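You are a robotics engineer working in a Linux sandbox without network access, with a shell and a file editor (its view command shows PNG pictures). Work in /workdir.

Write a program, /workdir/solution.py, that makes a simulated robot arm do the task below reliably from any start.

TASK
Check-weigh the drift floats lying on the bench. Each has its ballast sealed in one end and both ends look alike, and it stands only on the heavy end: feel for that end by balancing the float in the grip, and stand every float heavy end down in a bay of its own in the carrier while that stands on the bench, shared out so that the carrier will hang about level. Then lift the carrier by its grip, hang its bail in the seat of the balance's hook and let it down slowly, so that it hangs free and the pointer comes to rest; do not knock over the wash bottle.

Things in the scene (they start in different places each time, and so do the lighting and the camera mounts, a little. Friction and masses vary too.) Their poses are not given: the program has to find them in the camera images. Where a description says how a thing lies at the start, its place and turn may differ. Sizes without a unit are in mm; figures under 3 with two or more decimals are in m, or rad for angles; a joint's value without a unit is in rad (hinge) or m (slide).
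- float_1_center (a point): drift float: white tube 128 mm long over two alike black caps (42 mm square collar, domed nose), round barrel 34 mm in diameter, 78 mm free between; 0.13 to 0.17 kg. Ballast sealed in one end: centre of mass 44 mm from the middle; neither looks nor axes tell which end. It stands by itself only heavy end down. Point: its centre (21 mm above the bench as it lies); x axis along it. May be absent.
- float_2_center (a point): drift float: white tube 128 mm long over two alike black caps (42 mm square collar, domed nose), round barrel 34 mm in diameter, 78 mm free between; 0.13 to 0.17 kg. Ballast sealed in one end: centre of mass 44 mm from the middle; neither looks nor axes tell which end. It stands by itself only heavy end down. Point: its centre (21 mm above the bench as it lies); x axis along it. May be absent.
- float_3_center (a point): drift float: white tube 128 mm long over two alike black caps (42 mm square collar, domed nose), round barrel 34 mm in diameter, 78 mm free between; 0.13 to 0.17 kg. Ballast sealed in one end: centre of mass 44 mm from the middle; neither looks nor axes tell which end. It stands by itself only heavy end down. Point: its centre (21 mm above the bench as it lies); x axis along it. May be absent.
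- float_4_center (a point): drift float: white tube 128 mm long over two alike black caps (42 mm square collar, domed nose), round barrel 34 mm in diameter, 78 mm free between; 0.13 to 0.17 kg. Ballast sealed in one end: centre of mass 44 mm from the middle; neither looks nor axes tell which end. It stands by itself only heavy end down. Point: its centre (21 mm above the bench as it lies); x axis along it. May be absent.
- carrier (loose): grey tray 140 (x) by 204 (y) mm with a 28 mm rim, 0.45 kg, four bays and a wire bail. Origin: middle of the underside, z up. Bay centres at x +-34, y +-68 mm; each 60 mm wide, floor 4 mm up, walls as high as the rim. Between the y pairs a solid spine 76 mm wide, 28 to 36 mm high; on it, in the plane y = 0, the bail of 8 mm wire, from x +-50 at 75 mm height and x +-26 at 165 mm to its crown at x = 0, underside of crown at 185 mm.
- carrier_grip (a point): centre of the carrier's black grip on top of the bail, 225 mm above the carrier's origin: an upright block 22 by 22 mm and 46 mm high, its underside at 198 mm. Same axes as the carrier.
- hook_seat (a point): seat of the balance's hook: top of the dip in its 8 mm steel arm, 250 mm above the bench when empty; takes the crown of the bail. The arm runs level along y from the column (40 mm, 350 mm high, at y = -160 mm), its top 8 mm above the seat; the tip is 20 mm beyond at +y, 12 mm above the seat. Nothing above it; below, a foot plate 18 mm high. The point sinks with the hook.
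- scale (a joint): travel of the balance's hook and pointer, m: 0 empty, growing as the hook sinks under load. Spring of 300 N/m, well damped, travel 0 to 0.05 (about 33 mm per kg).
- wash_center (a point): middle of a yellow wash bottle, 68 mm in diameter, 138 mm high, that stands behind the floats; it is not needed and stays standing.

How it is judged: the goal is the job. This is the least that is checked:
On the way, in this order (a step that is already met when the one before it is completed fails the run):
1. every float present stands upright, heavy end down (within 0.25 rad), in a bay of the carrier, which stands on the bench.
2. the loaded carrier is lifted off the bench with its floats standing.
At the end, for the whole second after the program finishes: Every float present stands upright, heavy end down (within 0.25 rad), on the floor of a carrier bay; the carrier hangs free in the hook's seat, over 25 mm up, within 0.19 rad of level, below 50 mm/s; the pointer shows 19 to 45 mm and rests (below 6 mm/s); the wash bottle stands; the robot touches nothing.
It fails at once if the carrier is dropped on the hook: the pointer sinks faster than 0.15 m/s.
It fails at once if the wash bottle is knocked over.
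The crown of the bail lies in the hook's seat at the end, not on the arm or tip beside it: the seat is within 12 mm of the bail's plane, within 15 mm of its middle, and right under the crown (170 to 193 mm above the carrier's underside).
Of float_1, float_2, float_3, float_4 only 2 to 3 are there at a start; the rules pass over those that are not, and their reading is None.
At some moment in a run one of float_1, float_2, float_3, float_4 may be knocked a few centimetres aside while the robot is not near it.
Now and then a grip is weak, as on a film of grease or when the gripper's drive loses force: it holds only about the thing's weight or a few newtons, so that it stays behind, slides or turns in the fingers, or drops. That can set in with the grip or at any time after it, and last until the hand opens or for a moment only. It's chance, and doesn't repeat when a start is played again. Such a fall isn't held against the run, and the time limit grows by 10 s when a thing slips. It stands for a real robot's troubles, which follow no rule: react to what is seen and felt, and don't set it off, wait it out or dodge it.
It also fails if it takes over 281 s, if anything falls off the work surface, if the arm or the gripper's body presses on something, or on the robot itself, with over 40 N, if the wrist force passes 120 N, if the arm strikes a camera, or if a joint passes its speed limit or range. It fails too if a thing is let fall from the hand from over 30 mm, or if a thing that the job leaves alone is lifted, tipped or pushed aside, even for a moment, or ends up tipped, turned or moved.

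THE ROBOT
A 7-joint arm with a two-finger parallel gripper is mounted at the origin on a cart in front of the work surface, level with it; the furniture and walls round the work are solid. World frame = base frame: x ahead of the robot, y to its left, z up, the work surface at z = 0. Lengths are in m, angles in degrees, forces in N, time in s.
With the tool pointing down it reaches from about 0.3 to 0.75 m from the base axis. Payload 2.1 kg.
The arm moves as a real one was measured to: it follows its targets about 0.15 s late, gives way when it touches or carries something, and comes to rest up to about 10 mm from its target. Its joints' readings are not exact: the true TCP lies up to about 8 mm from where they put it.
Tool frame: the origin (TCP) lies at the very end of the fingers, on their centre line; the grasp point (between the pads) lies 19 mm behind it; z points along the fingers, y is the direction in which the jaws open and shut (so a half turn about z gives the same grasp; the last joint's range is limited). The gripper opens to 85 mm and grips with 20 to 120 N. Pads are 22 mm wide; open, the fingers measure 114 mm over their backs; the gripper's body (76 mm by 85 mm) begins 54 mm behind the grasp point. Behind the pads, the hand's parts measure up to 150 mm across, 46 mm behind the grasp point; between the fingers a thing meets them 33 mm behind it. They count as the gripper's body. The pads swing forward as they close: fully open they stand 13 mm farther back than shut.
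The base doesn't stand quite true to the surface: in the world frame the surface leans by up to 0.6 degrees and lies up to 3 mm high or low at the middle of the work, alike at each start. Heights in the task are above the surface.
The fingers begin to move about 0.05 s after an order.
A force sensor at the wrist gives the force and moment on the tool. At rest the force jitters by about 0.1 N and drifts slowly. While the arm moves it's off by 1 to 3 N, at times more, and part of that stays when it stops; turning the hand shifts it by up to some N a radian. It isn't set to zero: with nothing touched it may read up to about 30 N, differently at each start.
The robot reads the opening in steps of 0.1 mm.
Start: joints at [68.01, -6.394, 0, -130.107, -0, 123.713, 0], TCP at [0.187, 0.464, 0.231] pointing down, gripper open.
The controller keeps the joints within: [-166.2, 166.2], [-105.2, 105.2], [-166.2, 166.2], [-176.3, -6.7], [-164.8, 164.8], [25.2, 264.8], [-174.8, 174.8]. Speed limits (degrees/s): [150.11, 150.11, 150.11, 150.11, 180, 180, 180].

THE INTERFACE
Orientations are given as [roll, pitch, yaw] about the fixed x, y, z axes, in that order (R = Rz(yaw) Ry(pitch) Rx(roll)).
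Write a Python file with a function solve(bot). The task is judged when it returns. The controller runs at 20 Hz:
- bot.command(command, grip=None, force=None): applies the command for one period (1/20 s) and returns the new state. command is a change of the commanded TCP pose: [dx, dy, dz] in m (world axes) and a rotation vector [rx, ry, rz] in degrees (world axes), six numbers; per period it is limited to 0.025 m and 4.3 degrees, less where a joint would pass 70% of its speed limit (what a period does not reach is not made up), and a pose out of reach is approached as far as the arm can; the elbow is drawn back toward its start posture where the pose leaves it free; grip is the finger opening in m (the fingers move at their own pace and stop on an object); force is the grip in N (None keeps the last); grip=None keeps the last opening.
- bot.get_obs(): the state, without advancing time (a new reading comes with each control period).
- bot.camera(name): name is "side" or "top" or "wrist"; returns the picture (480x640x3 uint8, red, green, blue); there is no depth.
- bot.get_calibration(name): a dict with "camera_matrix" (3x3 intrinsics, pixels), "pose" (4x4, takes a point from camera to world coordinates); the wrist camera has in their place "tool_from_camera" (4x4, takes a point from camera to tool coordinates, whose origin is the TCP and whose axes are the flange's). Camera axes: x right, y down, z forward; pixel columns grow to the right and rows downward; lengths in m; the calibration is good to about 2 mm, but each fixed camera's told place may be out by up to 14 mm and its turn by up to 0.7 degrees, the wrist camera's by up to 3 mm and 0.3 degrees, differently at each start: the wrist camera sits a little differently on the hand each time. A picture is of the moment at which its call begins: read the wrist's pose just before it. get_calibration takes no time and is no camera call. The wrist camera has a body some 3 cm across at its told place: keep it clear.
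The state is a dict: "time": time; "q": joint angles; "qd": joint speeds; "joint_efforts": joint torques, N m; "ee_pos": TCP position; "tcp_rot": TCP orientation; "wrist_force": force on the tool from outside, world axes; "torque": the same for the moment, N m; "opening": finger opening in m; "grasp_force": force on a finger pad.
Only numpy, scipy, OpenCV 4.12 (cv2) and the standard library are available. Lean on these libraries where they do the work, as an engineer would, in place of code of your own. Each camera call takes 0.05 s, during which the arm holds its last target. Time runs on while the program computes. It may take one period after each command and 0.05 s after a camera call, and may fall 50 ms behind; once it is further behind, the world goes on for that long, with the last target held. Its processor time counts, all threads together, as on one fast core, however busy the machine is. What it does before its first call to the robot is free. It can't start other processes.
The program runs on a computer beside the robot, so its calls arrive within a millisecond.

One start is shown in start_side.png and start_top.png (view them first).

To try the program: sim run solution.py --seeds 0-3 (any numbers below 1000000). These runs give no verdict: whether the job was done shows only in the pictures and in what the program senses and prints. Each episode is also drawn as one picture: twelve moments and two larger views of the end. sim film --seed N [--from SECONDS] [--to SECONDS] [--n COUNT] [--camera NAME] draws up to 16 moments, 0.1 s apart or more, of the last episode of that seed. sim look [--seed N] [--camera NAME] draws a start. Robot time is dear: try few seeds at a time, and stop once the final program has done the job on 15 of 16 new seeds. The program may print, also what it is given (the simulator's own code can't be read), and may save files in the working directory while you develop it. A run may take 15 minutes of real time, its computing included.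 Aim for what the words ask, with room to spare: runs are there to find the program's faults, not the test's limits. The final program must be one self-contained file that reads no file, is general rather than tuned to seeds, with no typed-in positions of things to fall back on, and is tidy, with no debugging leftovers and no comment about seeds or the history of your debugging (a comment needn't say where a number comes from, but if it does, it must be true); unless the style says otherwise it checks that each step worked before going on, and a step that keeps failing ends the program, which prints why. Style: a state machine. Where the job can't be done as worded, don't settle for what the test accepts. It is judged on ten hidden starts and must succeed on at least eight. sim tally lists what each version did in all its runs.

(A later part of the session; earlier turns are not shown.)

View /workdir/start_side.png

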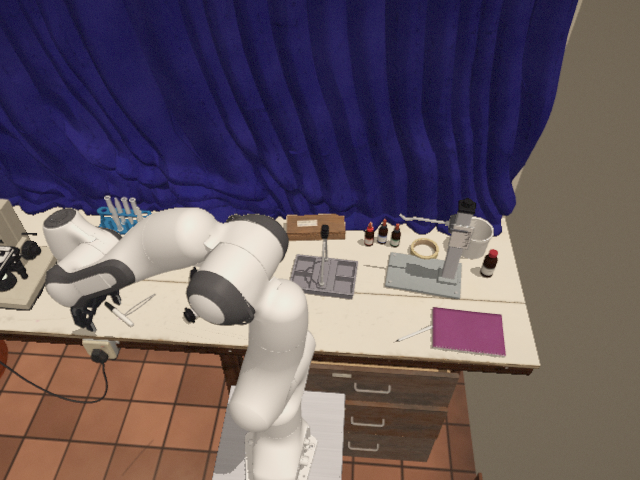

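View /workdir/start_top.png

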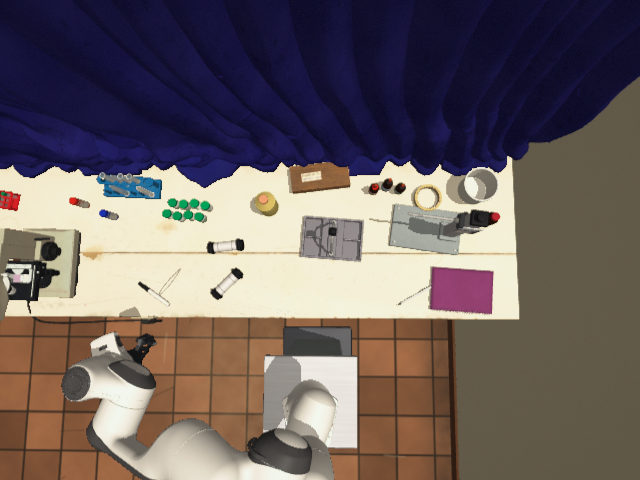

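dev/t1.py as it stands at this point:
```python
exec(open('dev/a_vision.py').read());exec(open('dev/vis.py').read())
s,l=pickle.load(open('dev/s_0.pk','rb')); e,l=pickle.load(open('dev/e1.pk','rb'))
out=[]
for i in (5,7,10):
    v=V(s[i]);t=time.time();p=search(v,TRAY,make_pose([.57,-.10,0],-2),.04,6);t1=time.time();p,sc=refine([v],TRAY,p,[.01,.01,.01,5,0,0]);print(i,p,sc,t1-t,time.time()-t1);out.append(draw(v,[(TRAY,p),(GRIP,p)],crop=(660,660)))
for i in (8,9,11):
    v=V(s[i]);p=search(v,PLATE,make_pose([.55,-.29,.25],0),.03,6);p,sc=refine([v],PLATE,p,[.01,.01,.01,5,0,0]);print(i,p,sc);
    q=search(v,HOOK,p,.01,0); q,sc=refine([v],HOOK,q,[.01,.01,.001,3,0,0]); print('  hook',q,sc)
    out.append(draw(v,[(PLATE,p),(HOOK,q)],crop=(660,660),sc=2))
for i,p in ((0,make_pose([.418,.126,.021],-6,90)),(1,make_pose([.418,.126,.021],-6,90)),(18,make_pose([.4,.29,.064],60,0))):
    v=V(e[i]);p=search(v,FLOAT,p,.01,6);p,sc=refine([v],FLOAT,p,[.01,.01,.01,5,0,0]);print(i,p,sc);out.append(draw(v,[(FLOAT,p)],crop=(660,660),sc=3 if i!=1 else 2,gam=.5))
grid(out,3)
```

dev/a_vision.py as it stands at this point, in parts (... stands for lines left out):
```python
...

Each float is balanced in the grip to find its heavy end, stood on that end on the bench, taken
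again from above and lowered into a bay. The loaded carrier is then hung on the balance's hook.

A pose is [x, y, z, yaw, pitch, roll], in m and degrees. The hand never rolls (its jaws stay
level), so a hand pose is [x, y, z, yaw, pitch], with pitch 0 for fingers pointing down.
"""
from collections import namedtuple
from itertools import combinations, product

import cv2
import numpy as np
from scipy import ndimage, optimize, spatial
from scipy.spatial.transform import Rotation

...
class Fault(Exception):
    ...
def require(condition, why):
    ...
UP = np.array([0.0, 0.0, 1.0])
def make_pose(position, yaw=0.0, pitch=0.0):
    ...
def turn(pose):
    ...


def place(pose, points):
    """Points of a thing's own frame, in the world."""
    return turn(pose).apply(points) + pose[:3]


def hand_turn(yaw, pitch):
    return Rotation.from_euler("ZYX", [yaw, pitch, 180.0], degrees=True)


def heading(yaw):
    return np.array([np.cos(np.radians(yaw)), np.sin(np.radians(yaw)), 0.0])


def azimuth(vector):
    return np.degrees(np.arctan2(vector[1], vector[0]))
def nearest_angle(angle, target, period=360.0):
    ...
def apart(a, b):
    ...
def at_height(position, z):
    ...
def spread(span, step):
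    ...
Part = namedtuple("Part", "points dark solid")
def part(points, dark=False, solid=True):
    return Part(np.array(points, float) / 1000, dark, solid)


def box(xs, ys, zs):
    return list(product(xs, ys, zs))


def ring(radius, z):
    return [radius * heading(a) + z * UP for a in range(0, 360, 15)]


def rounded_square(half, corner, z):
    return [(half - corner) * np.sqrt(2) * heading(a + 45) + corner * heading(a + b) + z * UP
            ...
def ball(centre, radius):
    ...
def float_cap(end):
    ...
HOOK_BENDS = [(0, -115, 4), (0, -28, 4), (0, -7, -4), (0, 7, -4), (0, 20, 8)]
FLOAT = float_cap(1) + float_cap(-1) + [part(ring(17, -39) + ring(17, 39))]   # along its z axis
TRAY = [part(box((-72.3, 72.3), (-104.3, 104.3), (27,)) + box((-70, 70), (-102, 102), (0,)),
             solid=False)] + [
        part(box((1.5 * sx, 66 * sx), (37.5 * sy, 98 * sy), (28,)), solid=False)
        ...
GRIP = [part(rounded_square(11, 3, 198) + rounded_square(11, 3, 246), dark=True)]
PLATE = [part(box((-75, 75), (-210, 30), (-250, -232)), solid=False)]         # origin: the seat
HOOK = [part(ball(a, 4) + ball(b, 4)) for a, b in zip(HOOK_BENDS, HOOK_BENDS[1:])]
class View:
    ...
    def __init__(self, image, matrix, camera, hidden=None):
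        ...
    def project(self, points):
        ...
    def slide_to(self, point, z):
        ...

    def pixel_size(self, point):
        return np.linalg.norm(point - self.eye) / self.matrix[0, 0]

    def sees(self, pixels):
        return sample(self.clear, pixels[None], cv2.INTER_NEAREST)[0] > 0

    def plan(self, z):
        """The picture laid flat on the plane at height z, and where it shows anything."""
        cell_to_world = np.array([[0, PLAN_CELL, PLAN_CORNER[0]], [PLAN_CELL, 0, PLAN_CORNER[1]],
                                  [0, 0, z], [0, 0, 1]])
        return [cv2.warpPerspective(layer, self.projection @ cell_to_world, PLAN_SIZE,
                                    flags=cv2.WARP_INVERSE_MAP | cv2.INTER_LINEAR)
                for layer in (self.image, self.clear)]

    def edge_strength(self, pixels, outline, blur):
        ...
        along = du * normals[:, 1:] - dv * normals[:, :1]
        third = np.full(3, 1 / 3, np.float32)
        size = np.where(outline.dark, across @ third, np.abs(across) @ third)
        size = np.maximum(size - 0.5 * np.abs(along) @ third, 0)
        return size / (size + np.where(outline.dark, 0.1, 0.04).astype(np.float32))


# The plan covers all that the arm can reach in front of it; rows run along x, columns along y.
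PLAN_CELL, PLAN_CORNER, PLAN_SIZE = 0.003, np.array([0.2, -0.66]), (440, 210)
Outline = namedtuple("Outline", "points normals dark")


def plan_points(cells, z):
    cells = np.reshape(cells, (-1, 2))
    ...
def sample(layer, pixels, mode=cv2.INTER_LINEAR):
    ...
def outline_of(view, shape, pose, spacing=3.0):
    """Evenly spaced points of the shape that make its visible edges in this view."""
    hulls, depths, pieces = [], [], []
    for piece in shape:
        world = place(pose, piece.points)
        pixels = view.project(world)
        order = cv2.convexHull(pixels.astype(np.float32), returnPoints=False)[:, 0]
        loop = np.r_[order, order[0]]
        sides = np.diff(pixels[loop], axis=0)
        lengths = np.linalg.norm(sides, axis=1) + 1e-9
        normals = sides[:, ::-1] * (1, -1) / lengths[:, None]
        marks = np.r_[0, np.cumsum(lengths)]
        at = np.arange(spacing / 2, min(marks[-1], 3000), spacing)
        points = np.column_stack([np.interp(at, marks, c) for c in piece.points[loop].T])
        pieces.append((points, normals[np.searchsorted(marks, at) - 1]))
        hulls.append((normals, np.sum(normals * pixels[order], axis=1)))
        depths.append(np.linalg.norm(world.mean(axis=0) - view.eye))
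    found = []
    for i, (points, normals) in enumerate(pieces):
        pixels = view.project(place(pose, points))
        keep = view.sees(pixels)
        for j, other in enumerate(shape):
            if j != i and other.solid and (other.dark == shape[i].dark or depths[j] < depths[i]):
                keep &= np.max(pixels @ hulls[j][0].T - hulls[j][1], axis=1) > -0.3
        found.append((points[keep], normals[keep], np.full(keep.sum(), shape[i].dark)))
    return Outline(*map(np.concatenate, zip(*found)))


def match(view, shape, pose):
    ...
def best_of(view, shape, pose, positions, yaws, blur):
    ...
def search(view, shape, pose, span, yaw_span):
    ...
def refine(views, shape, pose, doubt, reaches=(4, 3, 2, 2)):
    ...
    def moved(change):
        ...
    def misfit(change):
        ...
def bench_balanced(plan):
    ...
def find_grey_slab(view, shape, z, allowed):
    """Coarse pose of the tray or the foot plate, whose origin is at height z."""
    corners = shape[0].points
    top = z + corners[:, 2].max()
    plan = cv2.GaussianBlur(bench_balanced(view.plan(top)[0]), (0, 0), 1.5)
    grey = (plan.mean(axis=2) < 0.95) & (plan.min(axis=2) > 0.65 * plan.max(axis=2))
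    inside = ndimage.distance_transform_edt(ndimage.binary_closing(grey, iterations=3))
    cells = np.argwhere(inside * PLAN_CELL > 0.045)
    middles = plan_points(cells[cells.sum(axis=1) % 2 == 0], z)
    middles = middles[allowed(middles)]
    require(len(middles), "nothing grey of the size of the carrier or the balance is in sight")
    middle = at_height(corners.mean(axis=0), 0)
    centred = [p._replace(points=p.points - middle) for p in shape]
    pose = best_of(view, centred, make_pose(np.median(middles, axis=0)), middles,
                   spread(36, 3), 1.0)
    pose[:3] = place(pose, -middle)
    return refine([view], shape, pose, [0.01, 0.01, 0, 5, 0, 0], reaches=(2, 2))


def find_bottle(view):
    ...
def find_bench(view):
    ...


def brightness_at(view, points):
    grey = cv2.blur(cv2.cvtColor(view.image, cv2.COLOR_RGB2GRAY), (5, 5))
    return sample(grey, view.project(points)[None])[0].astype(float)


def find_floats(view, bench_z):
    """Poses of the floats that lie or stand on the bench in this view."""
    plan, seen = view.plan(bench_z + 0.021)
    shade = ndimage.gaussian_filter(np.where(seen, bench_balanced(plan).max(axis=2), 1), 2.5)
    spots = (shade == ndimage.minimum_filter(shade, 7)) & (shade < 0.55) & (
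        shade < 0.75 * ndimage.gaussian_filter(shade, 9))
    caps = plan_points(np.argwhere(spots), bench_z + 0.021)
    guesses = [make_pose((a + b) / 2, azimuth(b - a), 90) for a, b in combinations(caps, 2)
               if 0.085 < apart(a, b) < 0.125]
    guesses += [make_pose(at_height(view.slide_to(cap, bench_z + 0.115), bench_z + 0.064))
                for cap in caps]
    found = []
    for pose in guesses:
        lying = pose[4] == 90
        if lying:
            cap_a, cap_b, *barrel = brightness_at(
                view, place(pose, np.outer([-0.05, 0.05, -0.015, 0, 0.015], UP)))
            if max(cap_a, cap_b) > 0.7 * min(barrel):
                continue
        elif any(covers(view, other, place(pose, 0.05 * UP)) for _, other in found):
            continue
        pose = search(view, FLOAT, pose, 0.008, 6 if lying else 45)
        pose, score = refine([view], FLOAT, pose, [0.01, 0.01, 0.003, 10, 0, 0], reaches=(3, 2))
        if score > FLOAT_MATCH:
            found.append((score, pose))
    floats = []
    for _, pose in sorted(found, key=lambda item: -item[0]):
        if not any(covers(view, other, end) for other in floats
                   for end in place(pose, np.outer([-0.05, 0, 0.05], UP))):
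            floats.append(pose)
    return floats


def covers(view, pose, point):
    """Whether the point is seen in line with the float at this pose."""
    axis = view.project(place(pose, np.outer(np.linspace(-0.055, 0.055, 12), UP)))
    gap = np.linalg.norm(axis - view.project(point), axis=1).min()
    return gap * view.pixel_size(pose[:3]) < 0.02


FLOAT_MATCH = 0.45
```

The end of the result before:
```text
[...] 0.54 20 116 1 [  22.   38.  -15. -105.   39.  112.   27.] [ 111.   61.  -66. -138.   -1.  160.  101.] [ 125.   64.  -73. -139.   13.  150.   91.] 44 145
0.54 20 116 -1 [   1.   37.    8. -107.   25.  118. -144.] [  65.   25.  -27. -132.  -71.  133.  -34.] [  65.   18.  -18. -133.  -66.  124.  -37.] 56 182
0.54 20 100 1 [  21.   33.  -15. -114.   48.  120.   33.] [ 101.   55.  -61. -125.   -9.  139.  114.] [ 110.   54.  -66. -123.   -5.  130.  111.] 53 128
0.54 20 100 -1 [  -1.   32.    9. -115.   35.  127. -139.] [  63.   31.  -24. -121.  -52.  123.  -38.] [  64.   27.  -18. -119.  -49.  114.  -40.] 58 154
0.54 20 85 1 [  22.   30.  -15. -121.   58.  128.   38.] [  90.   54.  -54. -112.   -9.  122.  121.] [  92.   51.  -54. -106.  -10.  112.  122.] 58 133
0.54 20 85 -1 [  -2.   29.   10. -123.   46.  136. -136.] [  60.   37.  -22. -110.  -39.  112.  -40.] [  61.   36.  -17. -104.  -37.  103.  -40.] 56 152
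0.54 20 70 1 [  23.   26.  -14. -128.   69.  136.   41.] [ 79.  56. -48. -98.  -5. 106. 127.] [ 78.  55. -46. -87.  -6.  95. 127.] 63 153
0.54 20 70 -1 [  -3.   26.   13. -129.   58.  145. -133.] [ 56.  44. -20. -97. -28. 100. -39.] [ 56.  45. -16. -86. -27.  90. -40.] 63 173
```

```bash
cd /workdir; python3 - <<'E'
s=open('dev/a_vision.py').read()
s=s.replace("from collections import namedtuple\n","from collections import Counter, deque, namedtuple\nfrom enum import Enum, auto\n")
s=s.replace('''

FLOAT_MATCH = 0.45
''','''
''').rstrip()+"\n"
s=s.replace('''# The plan covers all''','''FLOAT_MATCH, TRAY_MATCH, HOOK_MATCH = 0.45, 0.38, 0.3      # least match that counts as seen
# The plan covers all''')
s=s.replace('''    def plan(self, z):''','''    def hide(self, shape, pose):
        """Leave out what this shape covers in the picture."""
        for piece in shape:
            hull = cv2.convexHull(self.project(place(pose, piece.points)).astype(np.int32))
            cv2.fillConvexPoly(self.clear, hull, 0)
            cv2.polylines(self.clear, [hull], True, 0, thickness=12)
        self.slopes.clear()

    def plan(self, z):''')
s=s.replace("def find_floats(view, bench_z):","def find_floats(view, bench_z, allowed):")
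s=s.replace('''    found = []
    for pose in guesses:
        lying = pose[4] == 90
        if lying:''','''    found = []
    for pose in guesses:
        lying = is_lying(pose)
        if not allowed(pose):
            continue
        if lying:''')
s=s.replace('''def covers(view''','''def is_lying(pose):
    return pose[4] > 45


def covers(view''')
s=s.replace('''def ring(radius, z):''','''def posed(shape, pose):
    return [piece._replace(points=place(pose, piece.points)) for piece in shape]


def ring(radius, z):''')
s=s.replace("centred = [p._replace(points=p.points - middle) for p in shape]\n    pose = best_of(view, centred, make_pose(np.median(middles, axis=0)), middles,\n                   spread(36, 3), 1.0)","pose = best_of(view, posed(shape, make_pose(-middle)), make_pose(np.median(middles, axis=0)),\n                   middles, spread(36, 3), 1.0)")
s=s.replace('''def heading(yaw):''','''def relative(frame, points):
    """World points in a thing's own frame."""
    return turn(frame).apply(points - frame[:3], inverse=True)


def heading(yaw):''')
s=s.replace('''def hand_turn(yaw, pitch):''','''def hand_pose(position, yaw, pitch=0.0):
    return np.array([*position, yaw, pitch])


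def hand_turn(yaw, pitch):''')
open('dev/a_vision.py','w').write(s)
E
cat > dev/b_arm.py <<'E'


# ------------------------------------------------------------------------------------ clearance
# For keeping clear, each thing is a set of balls [x, y, z, radius].

def string_of_balls(points, radius, step):
    """Balls along a polyline; all given in mm."""
    line = np.vstack([np.linspace(a, b, 2 + int(np.linalg.norm(np.subtract(a, b)) // step))
                      for a, b in zip(points, points[1:])])
    return np.c_[line, np.full(len(line), radius)] / 1000


def placed_balls(pose, balls):
    return np.c_[place(pose, balls[:, :3]), balls[:, 3]]


FLOAT_BALLS = np.vstack([string_of_balls([(0, 0, -45), (0, 0, 45)], 19, 15),
                         string_of_balls([(0, 0, -47), (0, 0, 47)], 25, 100)])
BOTTLE_BALLS = np.vstack([string_of_balls([(0, 0, 10), (0, 0, 110)], 38, 25),
                          string_of_balls([(0, 0, 130), (0, 0, 150)], 22, 25)])
CARRIER_BALLS = np.vstack([
    string_of_balls([(-60, -92, 16), (60, -92, 16), (60, 92, 16), (-60, 92, 16), (-60, -92, 16)],
                    14, 20),
    string_of_balls([(-50, 0, 36), (-50, 0, 75), (-26, 0, 165), (0, 0, 189), (26, 0, 165),
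                     (50, 0, 75), (50, 0, 36)], 6, 15),
    string_of_balls([(0, 0, 205), (0, 0, 238)], 13, 15)])
BALANCE_BALLS = np.vstack([string_of_balls([(0, 20, 6), (0, -120, 4)], 6, 12),
                           string_of_balls([(0, -160, -230), (0, -160, 80)], 40, 30)])


def hand_balls(opening):
    """The hand, its camera and the wrist, in the tool frame."""
    half = 500 * opening
    fingers = [string_of_balls(points, radius, 15) for side in (-1, 1) for points, radius in (
        ([(0, side * (half + 6), -10), (0, side * (half + 8), -38)], 9),
        ([(0, side * (half + 12), -58), (0, side * 50, -80), (0, side * 30, -105)], 19))]
    return np.vstack(fingers + [string_of_balls([(0, 0, -108), (0, 0, -160)], 41, 25),
                                string_of_balls([(0, 0, -215), (0, 0, -290)], 52, 35),
                                np.array([[-0.0645, 0.0045, -0.142, 0.019]])])


def clearance(hand_poses, balls, obstacles):
    """Least gap between the obstacles and balls of the tool frame, over these hand poses."""
    poses = np.array(hand_poses)
    turns = Rotation.from_euler("ZYX", np.c_[poses[:, 3:], np.full(len(poses), 180)], degrees=True)
    centres = balls[:, :3] @ turns.as_matrix().transpose(0, 2, 1) + poses[:, None, :3]
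    gaps = spatial.distance.cdist(centres.reshape(-1, 3), obstacles[:, :3]) - obstacles[:, 3]
    return np.min(gaps.min(axis=1) - np.tile(balls[:, 3], len(poses)))


def along(waypoints, count=6):
    return np.vstack([np.linspace(a, b, count) for a, b in zip(waypoints, waypoints[1:])])


# ------------------------------------------------------------------------------------------ arm

PERIOD = 0.05
WIDE_OPEN = 0.085
YAW_RATE, PITCH_RATE = 95.0, 36.0      # deg/s; these keep the wrist's joints within their speeds
LAG = np.array([0.05, 0.11, 0.18, 0.22, 0.2, 0.15, 0.09])   # how the arm trails its last targets
BLEND = np.hanning(11)[1:-1] / np.hanning(11).sum()
# Where the hand shows in the wrist picture, wide open and otherwise.
HAND_OPEN = [(0, 340), (150, 290), (235, 290), (235, 412), (440, 412), (440, 290), (520, 290),
             (640, 340), (640, 480), (0, 480)]
HAND_SHUT = HAND_OPEN[:2] + HAND_OPEN[6:]


class Arm:
    """Smooth, guarded motion, with a slow trim that takes up the joints' friction and sag."""

    def __init__(self, bot):
        self.bot, self.state = bot, bot.get_obs()
        self.calibration = bot.get_calibration("wrist")
        self.target = hand_pose(self.state["ee_pos"], self.state["tcp_rot"][2])
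        self.recent = deque([self.target] * len(LAG), maxlen=len(LAG))
        self.sent = (self.target[:3], self.rotation)
        self.trim = np.zeros(6)
        self.opening, self.force = WIDE_OPEN, None
        self.held_width = None

    @property
    def position(self):
        return np.array(self.state["ee_pos"])

    @property
    def rotation(self):
        return Rotation.from_euler("xyz", self.state["tcp_rot"], degrees=True)

    @property
    def wrench(self):
        return np.r_[self.state["wrist_force"], self.state["torque"]]

    @property
    def camera(self):
        tool = np.eye(4)
        tool[:3, :3], tool[:3, 3] = self.rotation.as_matrix(), self.position
        return tool @ self.calibration["tool_from_camera"]

    def in_hand(self, point):
        return self.rotation.apply(point - self.position, inverse=True)

    def error(self, pose):
        twist = hand_turn(*pose[3:]) * self.rotation.inv()
        return np.r_[pose[:3] - self.position, twist.as_rotvec(degrees=True)]

    def tick(self, target, gain=0.17):
        cap = np.repeat([0.005, 1.2], 3)
        self.trim += gain * np.clip(self.error(LAG @ np.array(self.recent)), -cap, cap)
        self.trim = np.clip(self.trim, -6 * cap, 6 * cap)
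        position = target[:3] + self.trim[:3]
        rotation = Rotation.from_rotvec(self.trim[3:], degrees=True) * hand_turn(*target[3:])
        step = np.r_[position - self.sent[0],
                     (rotation * self.sent[1].inv()).as_rotvec(degrees=True)]
        self.state = self.bot.command(step, self.opening, self.force)
        self.sent, self.target = (position, rotation), np.array(target)
        self.recent.appendleft(self.target)
        if self.held_width and self.state["opening"] < self.held_width - 0.012:
            self.held_width = None
            raise Fault("it slipped out of the fingers")

    def rest(self, seconds):
        """Hold still; returns the mean wrench."""
        readings = []
        for _ in range(round(seconds / PERIOD)):
            self.tick(self.target, gain=0)
            readings.append(self.wrench)
        return np.mean(readings, axis=0)

    def move(self, *waypoints, speed=0.3, push=14.0):
        """Follow the waypoints with rounded corners; stop on a force of `push` N."""
        points = np.array([self.target, *waypoints])
        legs = np.diff(points, axis=0)
        turning = np.abs(legs[:, 3]) / YAW_RATE + np.abs(legs[:, 4]) / PITCH_RATE
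        travel = np.linalg.norm(legs[:, :3], axis=1) / speed
        times = np.r_[0, np.cumsum(np.hypot(turning, travel) + 1e-3)]
        ticks = PERIOD * np.arange(1 - len(BLEND), times[-1] / PERIOD + len(BLEND))
        path = [np.convolve(np.interp(ticks, times, c), BLEND, "valid") for c in points.T]
        before, strikes = self.wrench[:3], 0
        for target in np.transpose(path)[1:]:
            self.tick(target)
            strikes = strikes + 1 if np.linalg.norm(self.wrench[:3] - before) > push else 0
            if strikes == 2:
                self.tick(self.recent[3], gain=0)
                self.tick(self.recent[-1], gain=0)
                raise Fault("the hand met something on its way")

    def settle(self, tolerance=0.002):
        for count in range(45):
            self.tick(self.target)
            error = self.error(self.target)
            if count >= 4 and (np.linalg.norm(error[:3]) < tolerance
                               and np.linalg.norm(error[3:]) < 500 * tolerance):
                return
        require(np.linalg.norm(error[:3]) < 0.008, "the arm does not reach its target")

    def shifted(self, offset):
        return self.target + np.r_[offset, 0, 0]

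    def backed_off(self, distance):
        return self.shifted(-distance * hand_turn(*self.target[3:]).apply(UP))

    def touch_down(self, lowest, rise=2.5, speed=0.022):
        """Sink until the force from below has grown by `rise` N; returns the height there."""
        before = self.rest(0.15)[2]
        while self.target[2] > lowest:
            self.tick(self.shifted(-speed * PERIOD * UP), gain=0.14)
            if self.wrench[2] - before > rise:
                self.tick(self.shifted(0.002 * UP), gain=0)
                self.rest(0.1)
                if self.rest(0.15)[2] - before > 0.35 * rise:
                    return self.position[2]
        raise Fault("nothing was felt underneath")

    def close_on(self, width, force):
        """Grip a thing that should be of this width."""
        self.opening, self.force = 0.0, force
        openings = deque(maxlen=4)
        for _ in range(40):
            self.tick(self.target, gain=0)
            openings.append(self.state["opening"])
            if len(openings) == 4 and np.ptp(openings) < 0.0004:
                break
        require(abs(self.state["opening"] - width) < 0.005,
                f"the fingers closed to {1000 * self.state['opening']:.0f} mm, "
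                f"not {1000 * width:.0f} mm")
        self.held_width = self.state["opening"]

    def open_to(self, opening, seconds=0.4):
        self.held_width = None
        for self.opening in np.linspace(self.state["opening"], opening, round(seconds / PERIOD)):
            self.tick(self.target, gain=0)
        self.rest(0.2)

    def look(self, camera=None):
        """A wrist picture. With an earlier camera pose, what is held shows where it was then."""
        self.state = self.bot.get_obs()
        camera = self.camera if camera is None else camera
        return View(self.bot.camera("wrist"), self.calibration["camera_matrix"], camera,
                    HAND_OPEN if self.state["opening"] > 0.08 else HAND_SHUT)


class Held:
    """A thing just gripped, as the wrist camera sees it between the fingers."""

    def __init__(self, arm, shape, pose, anchor):
        view = arm.look()
        self.arm, self.shape, self.camera = arm, shape, arm.camera
        self.pose, self.score = refine([view], shape, pose, [0.003, 0.003, 0.002, 3, 0, 0],
                                       reaches=(12, 8, 4, 2))
        self.anchor = arm.in_hand(place(self.pose, anchor))

    def hand_at(self, point, yaw, pitch=0.0):
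        """The hand pose that puts the thing's anchor at this point."""
        return hand_pose(point - hand_turn(yaw, pitch).apply(self.anchor), yaw, pitch)

    def anchor_now(self):
        return self.arm.position + self.arm.rotation.apply(self.anchor)

    def check(self):
        pose, score = refine([self.arm.look(self.camera)], self.shape, self.pose,
                             [0.003, 0.003, 0.005, 0, 3, 0], reaches=(6, 4, 2))
        shift = np.linalg.norm(pose[:3] - self.pose[:3])
        require(score > 0.65 * self.score and shift < 0.005 and abs(pose[4] - self.pose[4]) < 6,
                "it has slid or turned in the fingers")
E
cat > dev/c_job.py <<'E'


# ------------------------------------------------------------------------------------------ job

BARREL, COLLAR, GRIP_WIDTH = 0.034, 0.042, 0.022
FLOAT_RADIUS, FLOAT_HALF = 0.021, 0.064
BITE = 0.011                    # how far the fingertips reach past a float's axis
TOP_GRIP = 0.033                # fingertips above the middle of a float taken from above
PICK_TILT = 35.0                # the hand leans this much at the lying float, 90 less once it stands
BAY_FLOOR, CROWN, CARRIER_GRIP = 0.004, 0.185, 0.204
CARRIER_MASS, FLOAT_MASS, SPRING, GRAVITY = 0.45, 0.15, 300.0, 9.81
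CLEAR_HEIGHT = 0.3              # fingertips pass over all but the balance's column
MOST_FAILURES = 4
BAYS = list(product((-1, 1), repeat=2))         # signs of x and y in the carrier's frame


class State(Enum):
    LOCATE = auto()
    INSPECT_CARRIER = auto()
    SURVEY = auto()
    PICK = auto()
    FEEL = auto()
    LAY_OUT = auto()
    ERECT = auto()
    TAKE = auto()
    STOW = auto()
    SIGHT_HOOK = auto()
    LIFT = auto()
    THREAD = auto()
    LET_DOWN = auto()
    VERIFY = auto()
    RECOVER = auto()
    DONE = auto()


def bay_centre(bay):
    """Where the middle of a float stands in this bay, in the carrier's frame."""
    return np.array([0.035 * bay[0], 0.068 * bay[1], BAY_FLOOR + FLOAT_HALF])


class Job:
    """The state machine: each state is the method of its name, which returns the next state."""

    def __init__(self, bot):
        self.bot, self.arm = bot, Arm(bot)
        self.bench = self.bottle = self.carrier = self.seat = None
        self.bench_z = None
        self.total = 0              # how many floats there are
        self.bench_clear = False
        self.loose = []             # poses of the floats on the bench that are not being handled
        self.load = {}              # bay -> pose of its float in the carrier's frame
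        self.float = self.held = None
        self.heavy_side = 1         # +1: the heavy end lies on the camera's side of the hand
        self.tare = None
        self.weight = 0.0
        self.way_back = []          # hand poses leading to where the thing held can be put down
        self.resume = State.LOCATE

    def run(self):
        state, failures = State.LOCATE, Counter()
        while state is not State.DONE:
            try:
                state = getattr(self, state.name.lower())()
            except Fault as fault:
                failures[state] += 1
                print(f"{self.arm.state['time']:.1f} s: {state.name} failed: {fault}")
                if failures[state] >= MOST_FAILURES:
                    print(f"Giving up: {state.name} keeps failing ({fault}).")
                    if state is State.RECOVER:
                        return
                    self.resume = State.DONE
                state = State.RECOVER

    # ---- what is known of the scene

    def inside_bench(self, points):
        cells = (np.atleast_2d(points)[:, :2] - PLAN_CORNER) / PLAN_CELL
        return ndimage.map_coordinates(self.bench, cells.T, order=0)

    def may_be_float(self, pose):
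        in_tray = np.all(np.abs(relative(self.carrier, pose[:3])[:2]) < (0.085, 0.115))
        return (self.inside_bench(pose[:3])[0] > 0 and not in_tray and np.hypot(*pose[:2]) < 0.8
                and relative(self.seat, pose[:3])[1] > -0.08)

    def obstacles(self, floats=None):
        stowed = [placed_balls(pose, FLOAT_BALLS) for pose in self.load.values()]
        loose = self.loose if floats is None else floats
        return np.vstack([placed_balls(make_pose(self.bottle), BOTTLE_BALLS),
                          placed_balls(self.seat, BALANCE_BALLS),
                          placed_balls(self.carrier, np.vstack([CARRIER_BALLS] + stowed))]
                         + [placed_balls(pose, FLOAT_BALLS) for pose in loose])

    def loaded_shape(self):
        return TRAY + [piece for pose in self.load.values() for piece in posed(FLOAT, pose)]

    def hanging_roll(self):
        """The roll at which the loaded carrier's weight, which lies low, comes under its crown."""
        moment = FLOAT_MASS * sum(pose[1] for pose in self.load.values())
        mass = CARRIER_MASS + FLOAT_MASS * len(self.load)
        return -np.degrees(np.arctan(moment / mass / (CROWN - 0.025)))

    def fly_to(self, pose):
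        """Go over the top of everything to a hand pose."""
        arm = self.arm
        start, end = arm.target.copy(), pose.copy()
        start[2], end[2] = max(start[2], CLEAR_HEIGHT), max(end[2], CLEAR_HEIGHT)
        arm.move(start, end, pose)

    def view_from(self, point, yaw, height):
        """A wrist picture with the point about in its clear part."""
        self.arm.opening = WIDE_OPEN
        self.fly_to(hand_pose(at_height(point, height) + 0.035 * heading(yaw), yaw))
        self.arm.rest(0.3)
        return self.arm.look()

    def find_carrier(self, view):
        """The carrier may stand on the bench, lean on the foot plate or hang on the hook."""
        guesses = [(0.0, 0.0)]
        if apart(self.carrier, self.seat) < 0.14:
            guesses += [(0.012, -7.0), (0.037, self.hanging_roll())]
        fits = []
        for z, roll in guesses:
            pose = np.r_[self.carrier[:2], (self.bench_z or 0.0) + z, self.carrier[3], 0, roll]
            pose = search(view, TRAY, pose, 0.04, 8)
            lean = 2.0 if len(guesses) > 1 else 0.0
            fits.append(refine([view], TRAY, pose, [0.005, 0.005, 0.006, 3, lean, lean]))
        pose, score = max(fits, key=lambda fit: fit[1])
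        require(score > TRAY_MATCH, "the carrier is not to be seen where it should be")
        return pose

    def float_in_bay(self, view, bay):
        """Pose, in the carrier's frame, of a float standing in this bay, or None."""
        pose = np.r_[place(self.carrier, bay_centre(bay)), self.carrier[3:]]
        pose = search(view, FLOAT, pose, 0.014, 20)
        pose, score = refine([view], FLOAT, pose, [0.004, 0.004, 0.003, 5, 0, 0])
        local = relative(self.carrier, pose[:3])
        if score > BAY_MATCH and abs(local[2] - bay_centre(bay)[2]) < 0.012:
            return make_pose(local, pose[3] - self.carrier[3])
        return None

    def read_bays(self, view):
        found = {bay: self.float_in_bay(view, bay) for bay in BAYS}
        self.load = {bay: pose for bay, pose in found.items() if pose is not None}

    # ---- choices

    def pick_grasp(self, pose, obstacles):
        """Clearance, hand yaw and opening of the best grasp from above of a lying float."""
        options = []
        for flip, opening in product((0, 180), (0.062, 0.05)):
            yaw = nearest_angle(pose[3] + flip, azimuth(pose))
            if abs(yaw - azimuth(pose)) < 150:
                low = hand_pose(pose[:3] - BITE * UP, yaw)
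                gap = clearance(along([low, low + np.r_[0.2 * UP, 0, 0]]), hand_balls(opening),
                                obstacles)
                options.append((min(gap, 0.012) + 0.1 * opening
                                - 1e-6 * abs(yaw - azimuth(pose)), gap, yaw, opening))
        return max(options)[1:]

    def erecting_place(self):
        """A free spot, and the hand's yaw there, for standing the float in hand on its end.

        The hand swings across the line from the arm's base, where its wrist is free to do so.
        """
        obstacles, start = self.obstacles(), self.arm.target
        hand = hand_balls(WIDE_OPEN)
        options = []
        for radius, bearing in product(np.arange(0.4, 0.55, 0.035), np.arange(-12, 42, 4)):
            spot = radius * heading(bearing) + self.bench_z * UP
            if self.inside_bench(spot)[0] < 0.1:
                continue
            for across in (82, 98):
                yaw = bearing + across - (180 if self.heavy_side > 0 else 0)
                poses = [hand_pose(spot + z * UP, yaw, self.heavy_side * tilt) for z, tilt in (
                    (0.01, 0), (0.01, PICK_TILT), (0.05, PICK_TILT), (0.07, -20),
                    (0.05, PICK_TILT - 90))]
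                poses += [hand_pose(spot + z * UP, yaw + more)
                          for z, more in product((0.075, 0.17), (0, 90, 180, 270))]
                lying = placed_balls(make_pose(spot + FLOAT_RADIUS * UP, yaw, 90), FLOAT_BALLS)
                gap = min(clearance(poses, hand, obstacles),
                          clearance([hand_pose(np.zeros(3), 0)], lying * (1, -1, -1, 1), obstacles))
                options.append((min(gap, 0.045) - 0.02 * apart(spot, start)
                                - 0.1 * abs(radius - 0.47), gap, yaw, spot))
        require(options, "the bench has no room to stand a float on")
        _, gap, yaw, spot = max(options, key=lambda option: option[0])
        require(gap > 0.003, "the bench has no room to stand a float on")
        return spot, yaw

    def stow_pose(self, bay, lift=0.0, outward=0.0):
        """Hand pose over a bay: jaws along the bail, camera on the far side from it."""
        point = bay_centre(bay) + (0, outward * bay[1], TOP_GRIP + lift)
        return hand_pose(place(self.carrier, point), self.carrier[3] - 90 * bay[1])

    def next_bay(self):
        """One float goes on the balance's side and the rest opposite, diagonally first.

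        With three, the low side of the hanging carrier is thus the one away from the foot plate.
        """
        taken = [bay for bay in self.load if bay[1] < 0]
        if not taken:
            def room(bay):
                gap = clearance([self.stow_pose(bay)], hand_balls(0.052),
                                placed_balls(self.seat, BALANCE_BALLS))
                diagonal = (-bay[0], 1) in self.load
                return min(gap, 0.025) + 0.01 * diagonal - 0.002 * bay[0]
            return max([(-1, -1), (1, -1)], key=room)
        order = [(-taken[0][0], 1), (taken[0][0], 1)] if self.total < 3 else [(1, 1), (-1, 1)]
        return next(bay for bay in order + BAYS if bay not in self.load)

    # ---- states: finding things

    def locate(self):
        """Rough places of the bench, carrier, balance and bottle, from the top camera."""
        calibration = self.bot.get_calibration("top")
        view = View(self.bot.camera("top"), calibration["camera_matrix"], calibration["pose"])
        self.bench = find_bench(view)
        self.bottle = find_bottle(view)
        self.carrier, score = find_grey_slab(view, TRAY, 0.0,
                                             lambda p: self.inside_bench(p) > 0.06)
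        require(score > 0.3, "the carrier is not in sight")
        self.seat, score = find_grey_slab(view, PLATE, 0.25, lambda p: (
            self.inside_bench(p) > 0.06) & (apart(p.T, self.carrier) > 0.17))
        require(score > 0.3, "the balance is not in sight")
        return State.INSPECT_CARRIER

    def inspect_carrier(self):
        self.resume = State.INSPECT_CARRIER
        view = self.view_from(self.carrier[:3], self.carrier[3] - 90 * self.bench_clear, 0.34)
        rough, self.carrier = self.carrier, self.find_carrier(view)
        if self.bench_z is None:
            # The top camera's error, now known at the carrier, is much the same nearby.
            self.bench_z = self.carrier[2]
            self.bottle += self.carrier[:3] - rough[:3]
            self.seat[:3] += self.carrier[:3] - rough[:3]
            return State.SURVEY
        self.read_bays(view)
        if self.bench_clear and len(self.load) >= self.total:
            return State.SIGHT_HOOK
        require(apart(self.carrier, self.seat) > 0.13,
                "a float has left the carrier, which is no longer on the open bench")
        return State.SURVEY

    def survey(self):
        """Find the floats still on the bench, between its front edge and the bottle."""
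        self.resume = State.SURVEY
        depth = np.flatnonzero(self.bench.any(axis=1))[0] * PLAN_CELL + PLAN_CORNER[0]
        stations = [np.array([x, y, 0.0]) for y in (self.bottle[1], self.carrier[1] - 0.05)
                    for x in (self.bottle[0] - 0.11, depth + 0.17)]
        floats = []
        for count, station in enumerate(stations):
            if count >= 2 and len(floats) + len(self.load) >= max(self.total, 2):
                break
            view = self.view_from(station, 0.0, 0.38)
            for pose in find_floats(view, self.bench_z, self.may_be_float):
                if all(apart(pose, other) > 0.03 for other in floats):
                    floats.append(pose)
        self.total = max(self.total, len(floats) + len(self.load), 2)
        self.bench_clear = not floats
        if not floats:
            self.resume = State.INSPECT_CARRIER
            require(len(self.load) >= self.total, "a float is missing")
            return State.INSPECT_CARRIER

        def urgency(i):
            """Standing floats first, then those next to the carrier, if there is room to grip."""
            if not is_lying(floats[i]):
                return 1.0
            gap = self.pick_grasp(floats[i], self.obstacles(floats[:i] + floats[i + 1:]))[0]
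            return 100 * min(gap - 0.004, 0) - apart(floats[i], self.carrier)

        self.float = floats.pop(max(range(len(floats)), key=urgency))
        self.loose = floats
        return State.PICK if is_lying(self.float) else State.TAKE

    # ---- states: one float

    def sight_float(self, span, yaw_span):
        view = self.arm.look()
        pose = search(view, FLOAT, self.float, span, yaw_span)
        pose, score = refine([view], FLOAT, pose, [0.005, 0.005, 0.005, 5, 0, 0], (6, 4, 2, 2))
        require(score > FLOAT_MATCH, "the float is not where it should be")
        self.float = pose

    def pick(self):
        """Grip the lying float by its middle."""
        arm = self.arm
        gap, yaw, opening = self.pick_grasp(self.float, self.obstacles())
        require(gap > -0.008, "there is no room for the fingers beside the float")
        self.fly_to(hand_pose(self.float[:3] + 0.1 * UP, yaw))
        arm.settle(0.005)
        self.sight_float(0.015, 8)
        yaw = nearest_angle(self.float[3], yaw, 180)
        arm.opening = opening
        arm.move(hand_pose(self.float[:3] + 0.045 * UP, yaw), speed=0.12)
        arm.move(hand_pose(self.float[:3] - BITE * UP, yaw), speed=0.05, push=7)
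        arm.settle()
        self.tare = arm.rest(0.4)
        arm.close_on(BARREL, 50)
        self.held = Held(arm, FLOAT, self.float, np.zeros(3))
        return State.FEEL

    def feel(self):
        """Balance the float in the grip: its moment about the jaws tells the heavy end."""
        arm = self.arm
        arm.move(arm.shifted(0.02 * UP), speed=0.05)
        arm.rest(0.35)
        load = arm.rest(0.5) - self.tare
        moment = -load[3:] @ heading(arm.target[3] + 90)
        require(0.8 < -load[2] < 2.3, "the float's weight is not felt in the hand")
        require(0.025 < abs(moment) < 0.13, "neither end feels clearly heavier")
        self.held.check()
        self.heavy_side = int(np.sign(moment))
        return State.LAY_OUT

    def lay_out(self):
        """Lay the float on a free spot, turned the way that it can be stood up."""
        arm = self.arm
        spot, yaw = self.erecting_place()
        over = self.held.hand_at(at_height(spot, self.float[2] + 0.06), yaw)
        raised = hand_pose(at_height(arm.target, over[2]), arm.target[3])
        arm.move(raised, hand_pose(0.25 * raised[:3] + 0.75 * over[:3], raised[3]), over, speed=0.2)
        self.held.check()
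        arm.move(arm.shifted(-0.047 * UP), speed=0.08, push=8)
        arm.touch_down(arm.target[2] - 0.035)
        self.float = make_pose(self.held.anchor_now(), yaw, 90)
        arm.open_to(0.07, 0.25)
        return State.ERECT

    def erect(self):
        """Grip the barrel with the hand leaning, turn a quarter and stand the float."""
        arm, yaw, side = self.arm, self.arm.target[3], self.heavy_side
        pitch = side * PICK_TILT

        def grasp(depth):
            heavy = -side * heading(yaw)
            return hand_pose(self.float[:3] + 0.005 * heavy
                             + depth * hand_turn(yaw, pitch).apply(UP), yaw, pitch)

        arm.opening = WIDE_OPEN
        arm.move(arm.shifted(0.015 * UP), grasp(-0.03), speed=0.1)
        arm.settle(0.004)
        self.sight_float(0.008, 5)
        yaw = nearest_angle(self.float[3], yaw, 180)
        arm.opening = 0.062
        arm.move(grasp(BITE), speed=0.05, push=8)
        arm.settle()
        arm.close_on(BARREL, 60)
        held = Held(arm, FLOAT, self.float, np.zeros(3))
        ground = held.anchor_now() - FLOAT_RADIUS * UP
        arm.move(*[held.hand_at(ground + height * UP, yaw, pitch - side * angle)
                   for height, angle in ((0.042, 0), (0.082, 35), (0.082, 90))], speed=0.1)
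        arm.settle(0.004)
        held.check()
        arm.touch_down(arm.target[2] - 0.04)
        self.float = make_pose(held.anchor_now(), yaw)
        arm.open_to(WIDE_OPEN, 0.35)
        away = arm.backed_off(0.06)
        arm.move(away, hand_pose(at_height(away, self.float[2] + 0.115), yaw), speed=0.15)
        return State.TAKE

    def take(self):
        """Take the standing float by its upper collar. That it stands proves the heavy end."""
        arm = self.arm
        wanted, bearing = self.stow_pose(self.next_bay())[3], azimuth(self.float)
        grip, obstacles = self.float[:3] + TOP_GRIP * UP, self.obstacles()

        def merit(yaw):
            gap = clearance(along([hand_pose(grip, yaw), hand_pose(grip + 0.1 * UP, yaw)]),
                            hand_balls(WIDE_OPEN), obstacles)
            return min(gap, 0.015) - 1e-5 * (abs(yaw - arm.target[3]) + 0.9 * abs(yaw - wanted))

        yaws = nearest_angle(self.float[3], bearing, 90) + np.array([-90, 0, 90])
        yaw = max(yaws, key=merit)
        hover = hand_pose(grip + 0.075 * UP, yaw)
        if arm.target[2] > CLEAR_HEIGHT:
            self.fly_to(hover)
        else:
            arm.move(hover, speed=0.15)
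        arm.settle(0.005)
        self.sight_float(0.018, 15)
        grip = self.float[:3] + TOP_GRIP * UP
        yaw = nearest_angle(self.float[3], yaw, 90)
        arm.opening = 0.068
        arm.move(hand_pose(grip + 0.045 * UP, yaw), hand_pose(grip, yaw), speed=0.06, push=7)
        arm.settle()
        arm.close_on(COLLAR, 50)
        self.held = Held(arm, FLOAT, self.float, np.zeros(3))
        return State.STOW

    def route_to_bay(self, bay):
        """Low, round the front of the bail and in along its side; over the top if that is barred."""
        start = self.arm.shifted(0.056 * UP)
        over = self.stow_pose(bay, lift=0.052)

        def in_front(side):
            point = place(self.carrier, [-0.135, 0.078 * side, 0])
            return hand_pose(at_height(point, over[2]), over[3])

        sides = [1, -1] if bay[1] < 0 and relative(self.carrier, start[:3])[1] > 0.1 else [bay[1]]
        route = [start] + [in_front(side) for side in sides]
        if len(sides) == 2:
            route[1][3] = (start[3] + over[3]) / 2
        route += [self.stow_pose(bay, lift=0.052, outward=0.008), over]
        carried = np.vstack([hand_balls(COLLAR), FLOAT_BALLS + (0, 0, TOP_GRIP, 0)])
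        if clearance(along(route, 10), carried, self.obstacles()) > 0.003:
            return route
        return [start] + [hand_pose(at_height(pose, 0.39), pose[3]) for pose in (start, over)] + [over]

    def stow(self):
        arm, bay = self.arm, self.next_bay()
        route = self.route_to_bay(bay)
        self.resume, self.way_back = State.INSPECT_CARRIER, route[:1]
        arm.move(*route[:-2], speed=0.2)
        self.way_back = route[-3::-1]
        arm.move(*route[-2:], speed=0.12, push=8)
        self.way_back = route[-2::-1]
        arm.settle(0.003)

        view = arm.look()
        view.hide(FLOAT, make_pose(self.held.anchor_now(), arm.target[3]))
        for pose in self.load.values():
            view.hide(posed(FLOAT, pose), self.carrier)
        pose = search(view, TRAY, self.carrier, 0.012, 0)
        pose, score = refine([view], TRAY, pose, [0.004, 0.004, 0.002, 0.5, 0, 0])
        require(score > TRAY_MATCH, "the bay is not to be seen under the float")
        self.carrier = pose
        standing, yaw = place(pose, bay_centre(bay)), self.stow_pose(bay)[3]
        arm.move(self.held.hand_at(standing + 0.036 * UP, yaw), speed=0.04, push=6)
        arm.settle()
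        floor = self.held.hand_at(standing, yaw)[2]
        require(arm.touch_down(floor - 0.02) < floor + 0.019, "the float has landed on the rim")
        self.way_back = []
        arm.open_to(0.052, 0.3)
        arm.move(arm.shifted(0.03 * UP), speed=0.04)
        arm.move(self.stow_pose(bay, lift=0.1, outward=0.008), speed=0.15)
        arm.rest(0.25)
        stowed = self.float_in_bay(arm.look(), bay)
        require(stowed is not None, "the float is not seen standing in its bay")
        self.load[bay] = stowed
        arm.move(self.stow_pose(bay, lift=0.18, outward=0.012))
        return State.SURVEY

    # ---- states: the carrier

    def sight_hook(self):
        """Two views of the hook and its foot plate, with the hand turned as it will hang the bail."""
        yaw = self.seat[3] - 90
        if apart(self.carrier, self.seat) < 0.13:
            return State.LIFT           # the carrier hides the hook, which was sighted before
        views = [self.view_from(place(self.seat, [x, -0.03, 0]), yaw, 0.37) for x in (0.0, -0.07)]
        pose = search(views[0], PLATE + HOOK, self.seat, 0.02, 4)
        pose, _ = refine(views, PLATE + HOOK, pose, [0.005, 0.005, 0.005, 2, 0.5, 0.5])
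        pose, score = refine(views, HOOK, pose, [0.003, 0.003, 0.003, 0.5, 0, 0], (5, 3, 2))
        require(score > HOOK_MATCH, "the hook is not to be seen where it should be")
        self.seat = make_pose(pose[:3], pose[3])
        return State.LIFT

    def lift(self):
        """Take the carrier by its grip, jaws along the bail, and lift it clear."""
        arm, carrier = self.arm, self.carrier
        yaw, pitch = carrier[3] - 90, carrier[5]
        arm.opening = WIDE_OPEN
        self.fly_to(hand_pose(place(carrier, (CARRIER_GRIP + 0.085) * UP), yaw, pitch))
        arm.settle(0.004)
        view = arm.look()
        pose = search(view, GRIP, carrier, 0.015, 0)
        pose, score = refine([view], GRIP, pose, [0.004, 0.004, 0.001, 0, 0, 0])
        require(score > 0.3, "the carrier's grip is not to be seen")
        arm.opening = 0.055
        arm.move(*[hand_pose(place(pose, (CARRIER_GRIP + z) * UP), yaw, pitch) for z in (0.055, 0)],
                 speed=0.06, push=7)
        arm.settle()
        self.tare = arm.rest(0.4)
        arm.close_on(GRIP_WIDTH, 100)
        self.held = Held(arm, self.loaded_shape(), carrier, CROWN * UP)
        # The fingers centre the bail between them, more exactly than the camera can tell.
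        self.held.anchor = arm.in_hand(place(pose, CROWN * UP)) * (1, 0, 1)
        if apart(self.held.anchor_now(), self.seat) < 0.04:
            arm.move(self.held.hand_at(at_height(self.held.anchor_now(), self.seat[2] + 0.02),
                                       yaw, pitch), speed=0.03, push=20)
        else:
            arm.move(arm.shifted(0.012 * UP), speed=0.03, push=25)
            self.way_back = [arm.target]
            arm.move(arm.shifted(0.022 * UP), speed=0.05, push=25)
        arm.rest(0.3)
        self.weight = self.tare[2] - arm.rest(0.4)[2]
        nominal = GRAVITY * (CARRIER_MASS + FLOAT_MASS * len(self.load))
        require(0.7 < self.weight / nominal < 1.35, "the carrier's weight is not felt in the hand")
        self.held.check()
        return State.THREAD

    def over_seat(self, beyond, above):
        """Hand pose with the crown beyond the seat toward the hook's tip, and above it."""
        return self.held.hand_at(place(self.seat, [0, beyond, above]), self.seat[3] - 90,
                                 self.hanging_roll())

    def thread(self):
        """Bring the bail over the hook's tip until its crown is above the seat."""
        arm = self.arm
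        if self.way_back:
            start, before_tip = arm.target, self.over_seat(0.062, 0.027)
            low = self.over_seat(0.085, -0.022)
            self.way_back = [hand_pose(at_height(start, low[2]), *start[3:])] + self.way_back
            arm.move(low, speed=0.1, push=8)
            self.way_back.insert(0, low)
            arm.move(before_tip, speed=0.08, push=8)
            arm.settle(0.003)
            self.held.check()
            self.way_back.insert(0, before_tip)
        arm.move(self.over_seat(0, 0.027), speed=0.05, push=4)
        self.way_back = []
        return State.LET_DOWN

    def let_down(self):
        """Lower the carrier until the spring has all of its weight, and let go slowly."""
        arm = self.arm
        arm.move(self.over_seat(0, 0.008), speed=0.04, push=8)
        arm.settle(0.0015)
        unloaded = arm.rest(0.3)[2] + self.weight
        lowest = self.over_seat(0, -self.weight / SPRING - 0.015)[2]
        borne = self.weight
        while borne > 0.25:
            require(arm.target[2] > lowest, "the hook does not take the carrier's weight")
            speed = np.clip(borne / SPRING, 0.004, 0.014)
            arm.tick(arm.shifted(-speed * PERIOD * UP), gain=0.12)
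            borne += 0.3 * (unloaded - arm.wrench[2] - borne)
        arm.rest(0.3)
        self.carrier = make_pose(self.held.anchor_now() - CROWN * UP, self.seat[3])
        arm.force = 20
        arm.rest(0.3)
        arm.open_to(GRIP_WIDTH + 0.008, 1.5)
        arm.open_to(0.06, 0.5)
        arm.move(arm.shifted(0.06 * UP), speed=0.06)
        return State.VERIFY

    def verify(self):
        """The carrier hangs in the seat, level and at rest, with all its floats standing."""
        arm = self.arm
        view = self.view_from(self.seat[:3], self.seat[3] - 90, 0.36)
        self.carrier = self.find_carrier(view)
        self.read_bays(view)
        require(len(self.load) >= self.total, "a float no longer stands in its bay")
        shape, poses = self.loaded_shape() + GRIP, deque([self.carrier], maxlen=7)
        for _ in range(60):
            poses.append(refine([arm.look()], shape, poses[-1],
                                [0.003, 0.003, 0.003, 1, 1, 1], (4, 2))[0])
            if len(poses) == 7 and np.ptp(np.array(poses)[:, :2], axis=0).max() < 0.003:
                break
        else:
            raise Fault("the carrier does not come to rest")
        self.carrier = np.mean(poses, axis=0)
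        across, beyond, above = relative(self.seat, place(self.carrier, CROWN * UP))
        tilt = np.hypot(*self.carrier[4:])
        require(abs(across) < 0.012 and abs(beyond) < 0.011, "the bail is not in the hook's seat")
        require(0.016 < -above < 0.045 and tilt < 10, "the carrier does not hang free and level")
        print(f"Done: {len(self.load)} floats; the carrier hangs {tilt:.1f} degrees off level "
              f"and the hook has sunk {-1000 * above:.0f} mm.")
        return State.DONE

    # ---- state: after a fault

    def recover(self):
        """Put down whatever is still held, let go and draw back, to look at things afresh."""
        arm = self.arm
        way_back, self.way_back = self.way_back, []
        carrying = arm.opening == 0 and arm.state["opening"] > 0.012
        heavy = self.bench_clear and carrying
        if self.bench_clear and arm.opening == 0:
            self.carrier[:2] = arm.position[:2]
        if carrying:
            arm.held_width = arm.state["opening"]
            if way_back:
                arm.move(*way_back, speed=0.1)
            if self.bench_clear:
                self.carrier[:2] = arm.position[:2]
            borne = self.tare[2] - arm.rest(0.3)[2] if heavy else 1.0
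            if arm.position[2] > 0.02 and borne > 0.8 and arm.held_width:
                arm.touch_down(0.0, rise=max(borne - 0.5, 2.5), speed=0.02)
        if arm.opening == 0:
            arm.open_to(max(arm.state["opening"] + 0.02, 0.06) if carrying else 0.01)
        if arm.target[2] < CLEAR_HEIGHT or arm.target[4]:
            away = arm.backed_off(0.06)
            arm.move(away, hand_pose(at_height(away, max(away[2], 0.2)), away[3]), speed=0.12,
                     push=25)
        return self.resume


BAY_MATCH = 0.35


def solve(bot):
    Job(bot).run()
E
cat > dev/hook.py <<'E'

# ---------------- dev instrumentation
import pickle as _pk, os as _os
np.set_printoptions(precision=4,suppress=True,linewidth=200)
_L=dict(shots=[],log=[],fits=[],txt=[]); _cur=[None]
def _p(*a): _L['txt'].append(' '.join(map(str,a)))
_vi=View.__init__
def _vinit(s,image,matrix,camera,hidden=None):
    _vi(s,image,matrix,camera,hidden); s.idx=len(_L['shots']); _L['shots'].append(dict(img=image,K=matrix,P=camera,hid=hidden,state=_cur[0],t=_J.arm.state['time']))
View.__init__=_vinit
_rf=refine
def refine(views,shape,pose,doubt,reaches=(4,3,2,2)):
    import sys
    r=_rf(views,shape,pose,doubt,reaches); _L['fits'].append(([v.idx for v in views],[tuple(p) for p in shape],pose.copy(),r[0].copy(),r[1],sys._getframe(1).f_code.co_name)); return r
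_tk=Arm.tick
def _tick(s,target,gain=.17):
    try:
        if 'INJECT' in globals(): INJECT(s,_cur[0])
        _tk(s,target,gain)
    finally: _L['log'].append((s.target,s.state,s.trim.copy(),_cur[0],s.opening,s.force))
Arm.tick=_tick
_cl=clearance
for _s in State:
    if _s is State.DONE: continue
    def _w(f,n):
        def g(self):
            _cur[0]=n; t=self.arm.state['time']; _L['txt'].append((n,t)); return f(self)
        return g
    setattr(Job,_s.name.lower(),_w(getattr(Job,_s.name.lower()),_s.name))
def solve(bot):
    global _J
    _J=Job(bot)
    try: _J.run()
    finally:
        tag='r%05d'%(int(_L['shots'][0]['img'].sum())%100000)
        for s in _L['shots']: s['img']=cv2.imencode('.png',s['img'],[cv2.IMWRITE_PNG_COMPRESSION,1])[1] if 0 else s['img']
        _pk.dump(_L,open(f'/workdir/dev/runs/{tag}.pk','wb'))
        print(tag,' '.join(f'{x[0][:5]}:{x[1]:.0f}' for x in _L['txt'] if isinstance(x,tuple)))
E
mkdir -p dev/runs; cat > dev/build.sh <<'E'
cd /workdir; cat dev/a_vision.py dev/b_arm.py dev/c_job.py > solution.py; cat solution.py dev/hook.py > dev/traced.py
E
cat > dev/show.py <<'E'
exec(open('/workdir/solution.py').read());exec(open('/workdir/dev/vis.py').read());exec(open('/workdir/dev/plot.py').read())
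def load(tag): return pickle.load(open(f'/workdir/dev/runs/{tag}.pk','rb'))
def VV(s): return View(s['img'],s['K'],s['P'],s['hid'])
if __name__=='__main__' and len(sys.argv)>2:
    L=load(sys.argv[1]); t0,t1=(float(sys.argv[3]),float(sys.argv[4])) if len(sys.argv)>3 else (0,999)
    if sys.argv[2]=='f':
        out=[]
        for i,s in enumerate(L['shots']):
            if not t0<=s['t']<=t1: continue
            F=[f for f in L['fits'] if i in f[0]]
            for f in F:
                if f[5]!='find_floats' or f[4]>.3: print(i,round(s['t'],1),s['state'],f[5],f[3],'d',((f[3]-f[2])*[1e3,1e3,1e3,1,1,1]).round(1),round(f[4],2))
            im=draw(VV(s),[([Part(*p) for p in f[1]],f[3]) for f in F if f[4]>.3 or f[5] not in('find_floats','float_in_bay')],sc=2)
            out.append(cv2.putText(cv2.resize(im,(480,360),interpolation=cv2.INTER_AREA),f"{i} {s['t']:.1f} {s['state']}",(5,350),0,.7,(0,255,0),2))
        grid(out[:20],4)
    else:
        l=[x for x in L['log'] if t0<=x[1]['time']<=t1]
        t=np.array([x[1]['time'] for x in l]);c=np.array([x[0] for x in l]);g=lambda k:np.array([x[1][k] for x in l]);tr=np.array([x[2] for x in l])
        cd=np.vstack([c[:1]]*3+[c[:-3]])
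        plot(t,[('z',np.c_[c[:,2],g('ee_pos')[:,2]],None),('err',(g('ee_pos')-cd[:,:3])*1e3,(-10,10)),('trim',tr[:,:3]*1e3,(-30,30)),('qd',g('qd'),(-130,130)),('F',g('wrist_force')-g('wrist_force')[0],(-12,12)),('M',g('torque')-g('torque')[0],(-.4,.4)),('grip',np.c_[g('opening')*1e3,g('grasp_force')],(0,110))])
E
sh dev/build.sh; time sim run dev/traced.py --seeds 1
```

```text
seed 1: ran (229.29 s, 7.59 s of it while the program computed)
  peaks (forces smoothed over 0.04 s; joint_speed as a share of its limit): {'wrist_N': 9.68, 'joint_speed': 0.52}
  printed:
    195.1 s: VERIFY failed: the carrier is not to be seen where it should be
    196.3 s: INSPECT_CARRIER failed: a float has left the carrier, which is no longer on the open bench
    197.6 s: INSPECT_CARRIER failed: the carrier is not to be seen where it should be
    198.8 s: INSPECT_CARRIER failed: a float has left the carrier, which is no longer on the open bench
    225.6 s: VERIFY failed: a float no longer stands in its bay
    227.2 s: INSPECT_CARRIER failed: the carrier is not to be seen where it should be
    Giving up: INSPECT_CARRIER keeps failing (the carrier is not to be seen where it should be).
    r25630 LOCAT:0 INSPE:0 SURVE:4 PICK:7 FEEL:14 LAY_O:16 ERECT:20 TAKE:34 STOW:37 SURVE:50 PICK:54 FEEL:61 LAY_O:63 ERECT:68 TAKE:81 STOW:85 SURVE:98 PICK:101 FEEL:107 LAY_O:109 ERECT:114 TAKE:132 STOW:139 SURVE:155 INSPE:158 SIGHT:160 LIFT:163 THREA:175 LET_D:182 VERIF:194 RECOV:195 INSPE:195 RECOV:196 INSPE:196 RECOV:198 INSPE:198 RECOV:199 INSPE:199 SIGHT:200 LIFT:200 THREA:212 LET_D:212 VERIF:225 RECOV:226 INSPE:226 RECOV:227
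seed 1 drawn, picture: /workdir/pics/film_30_1.png
1 run

real	10m40.600s
user	0m0.055s
sys	0m0.008s
```

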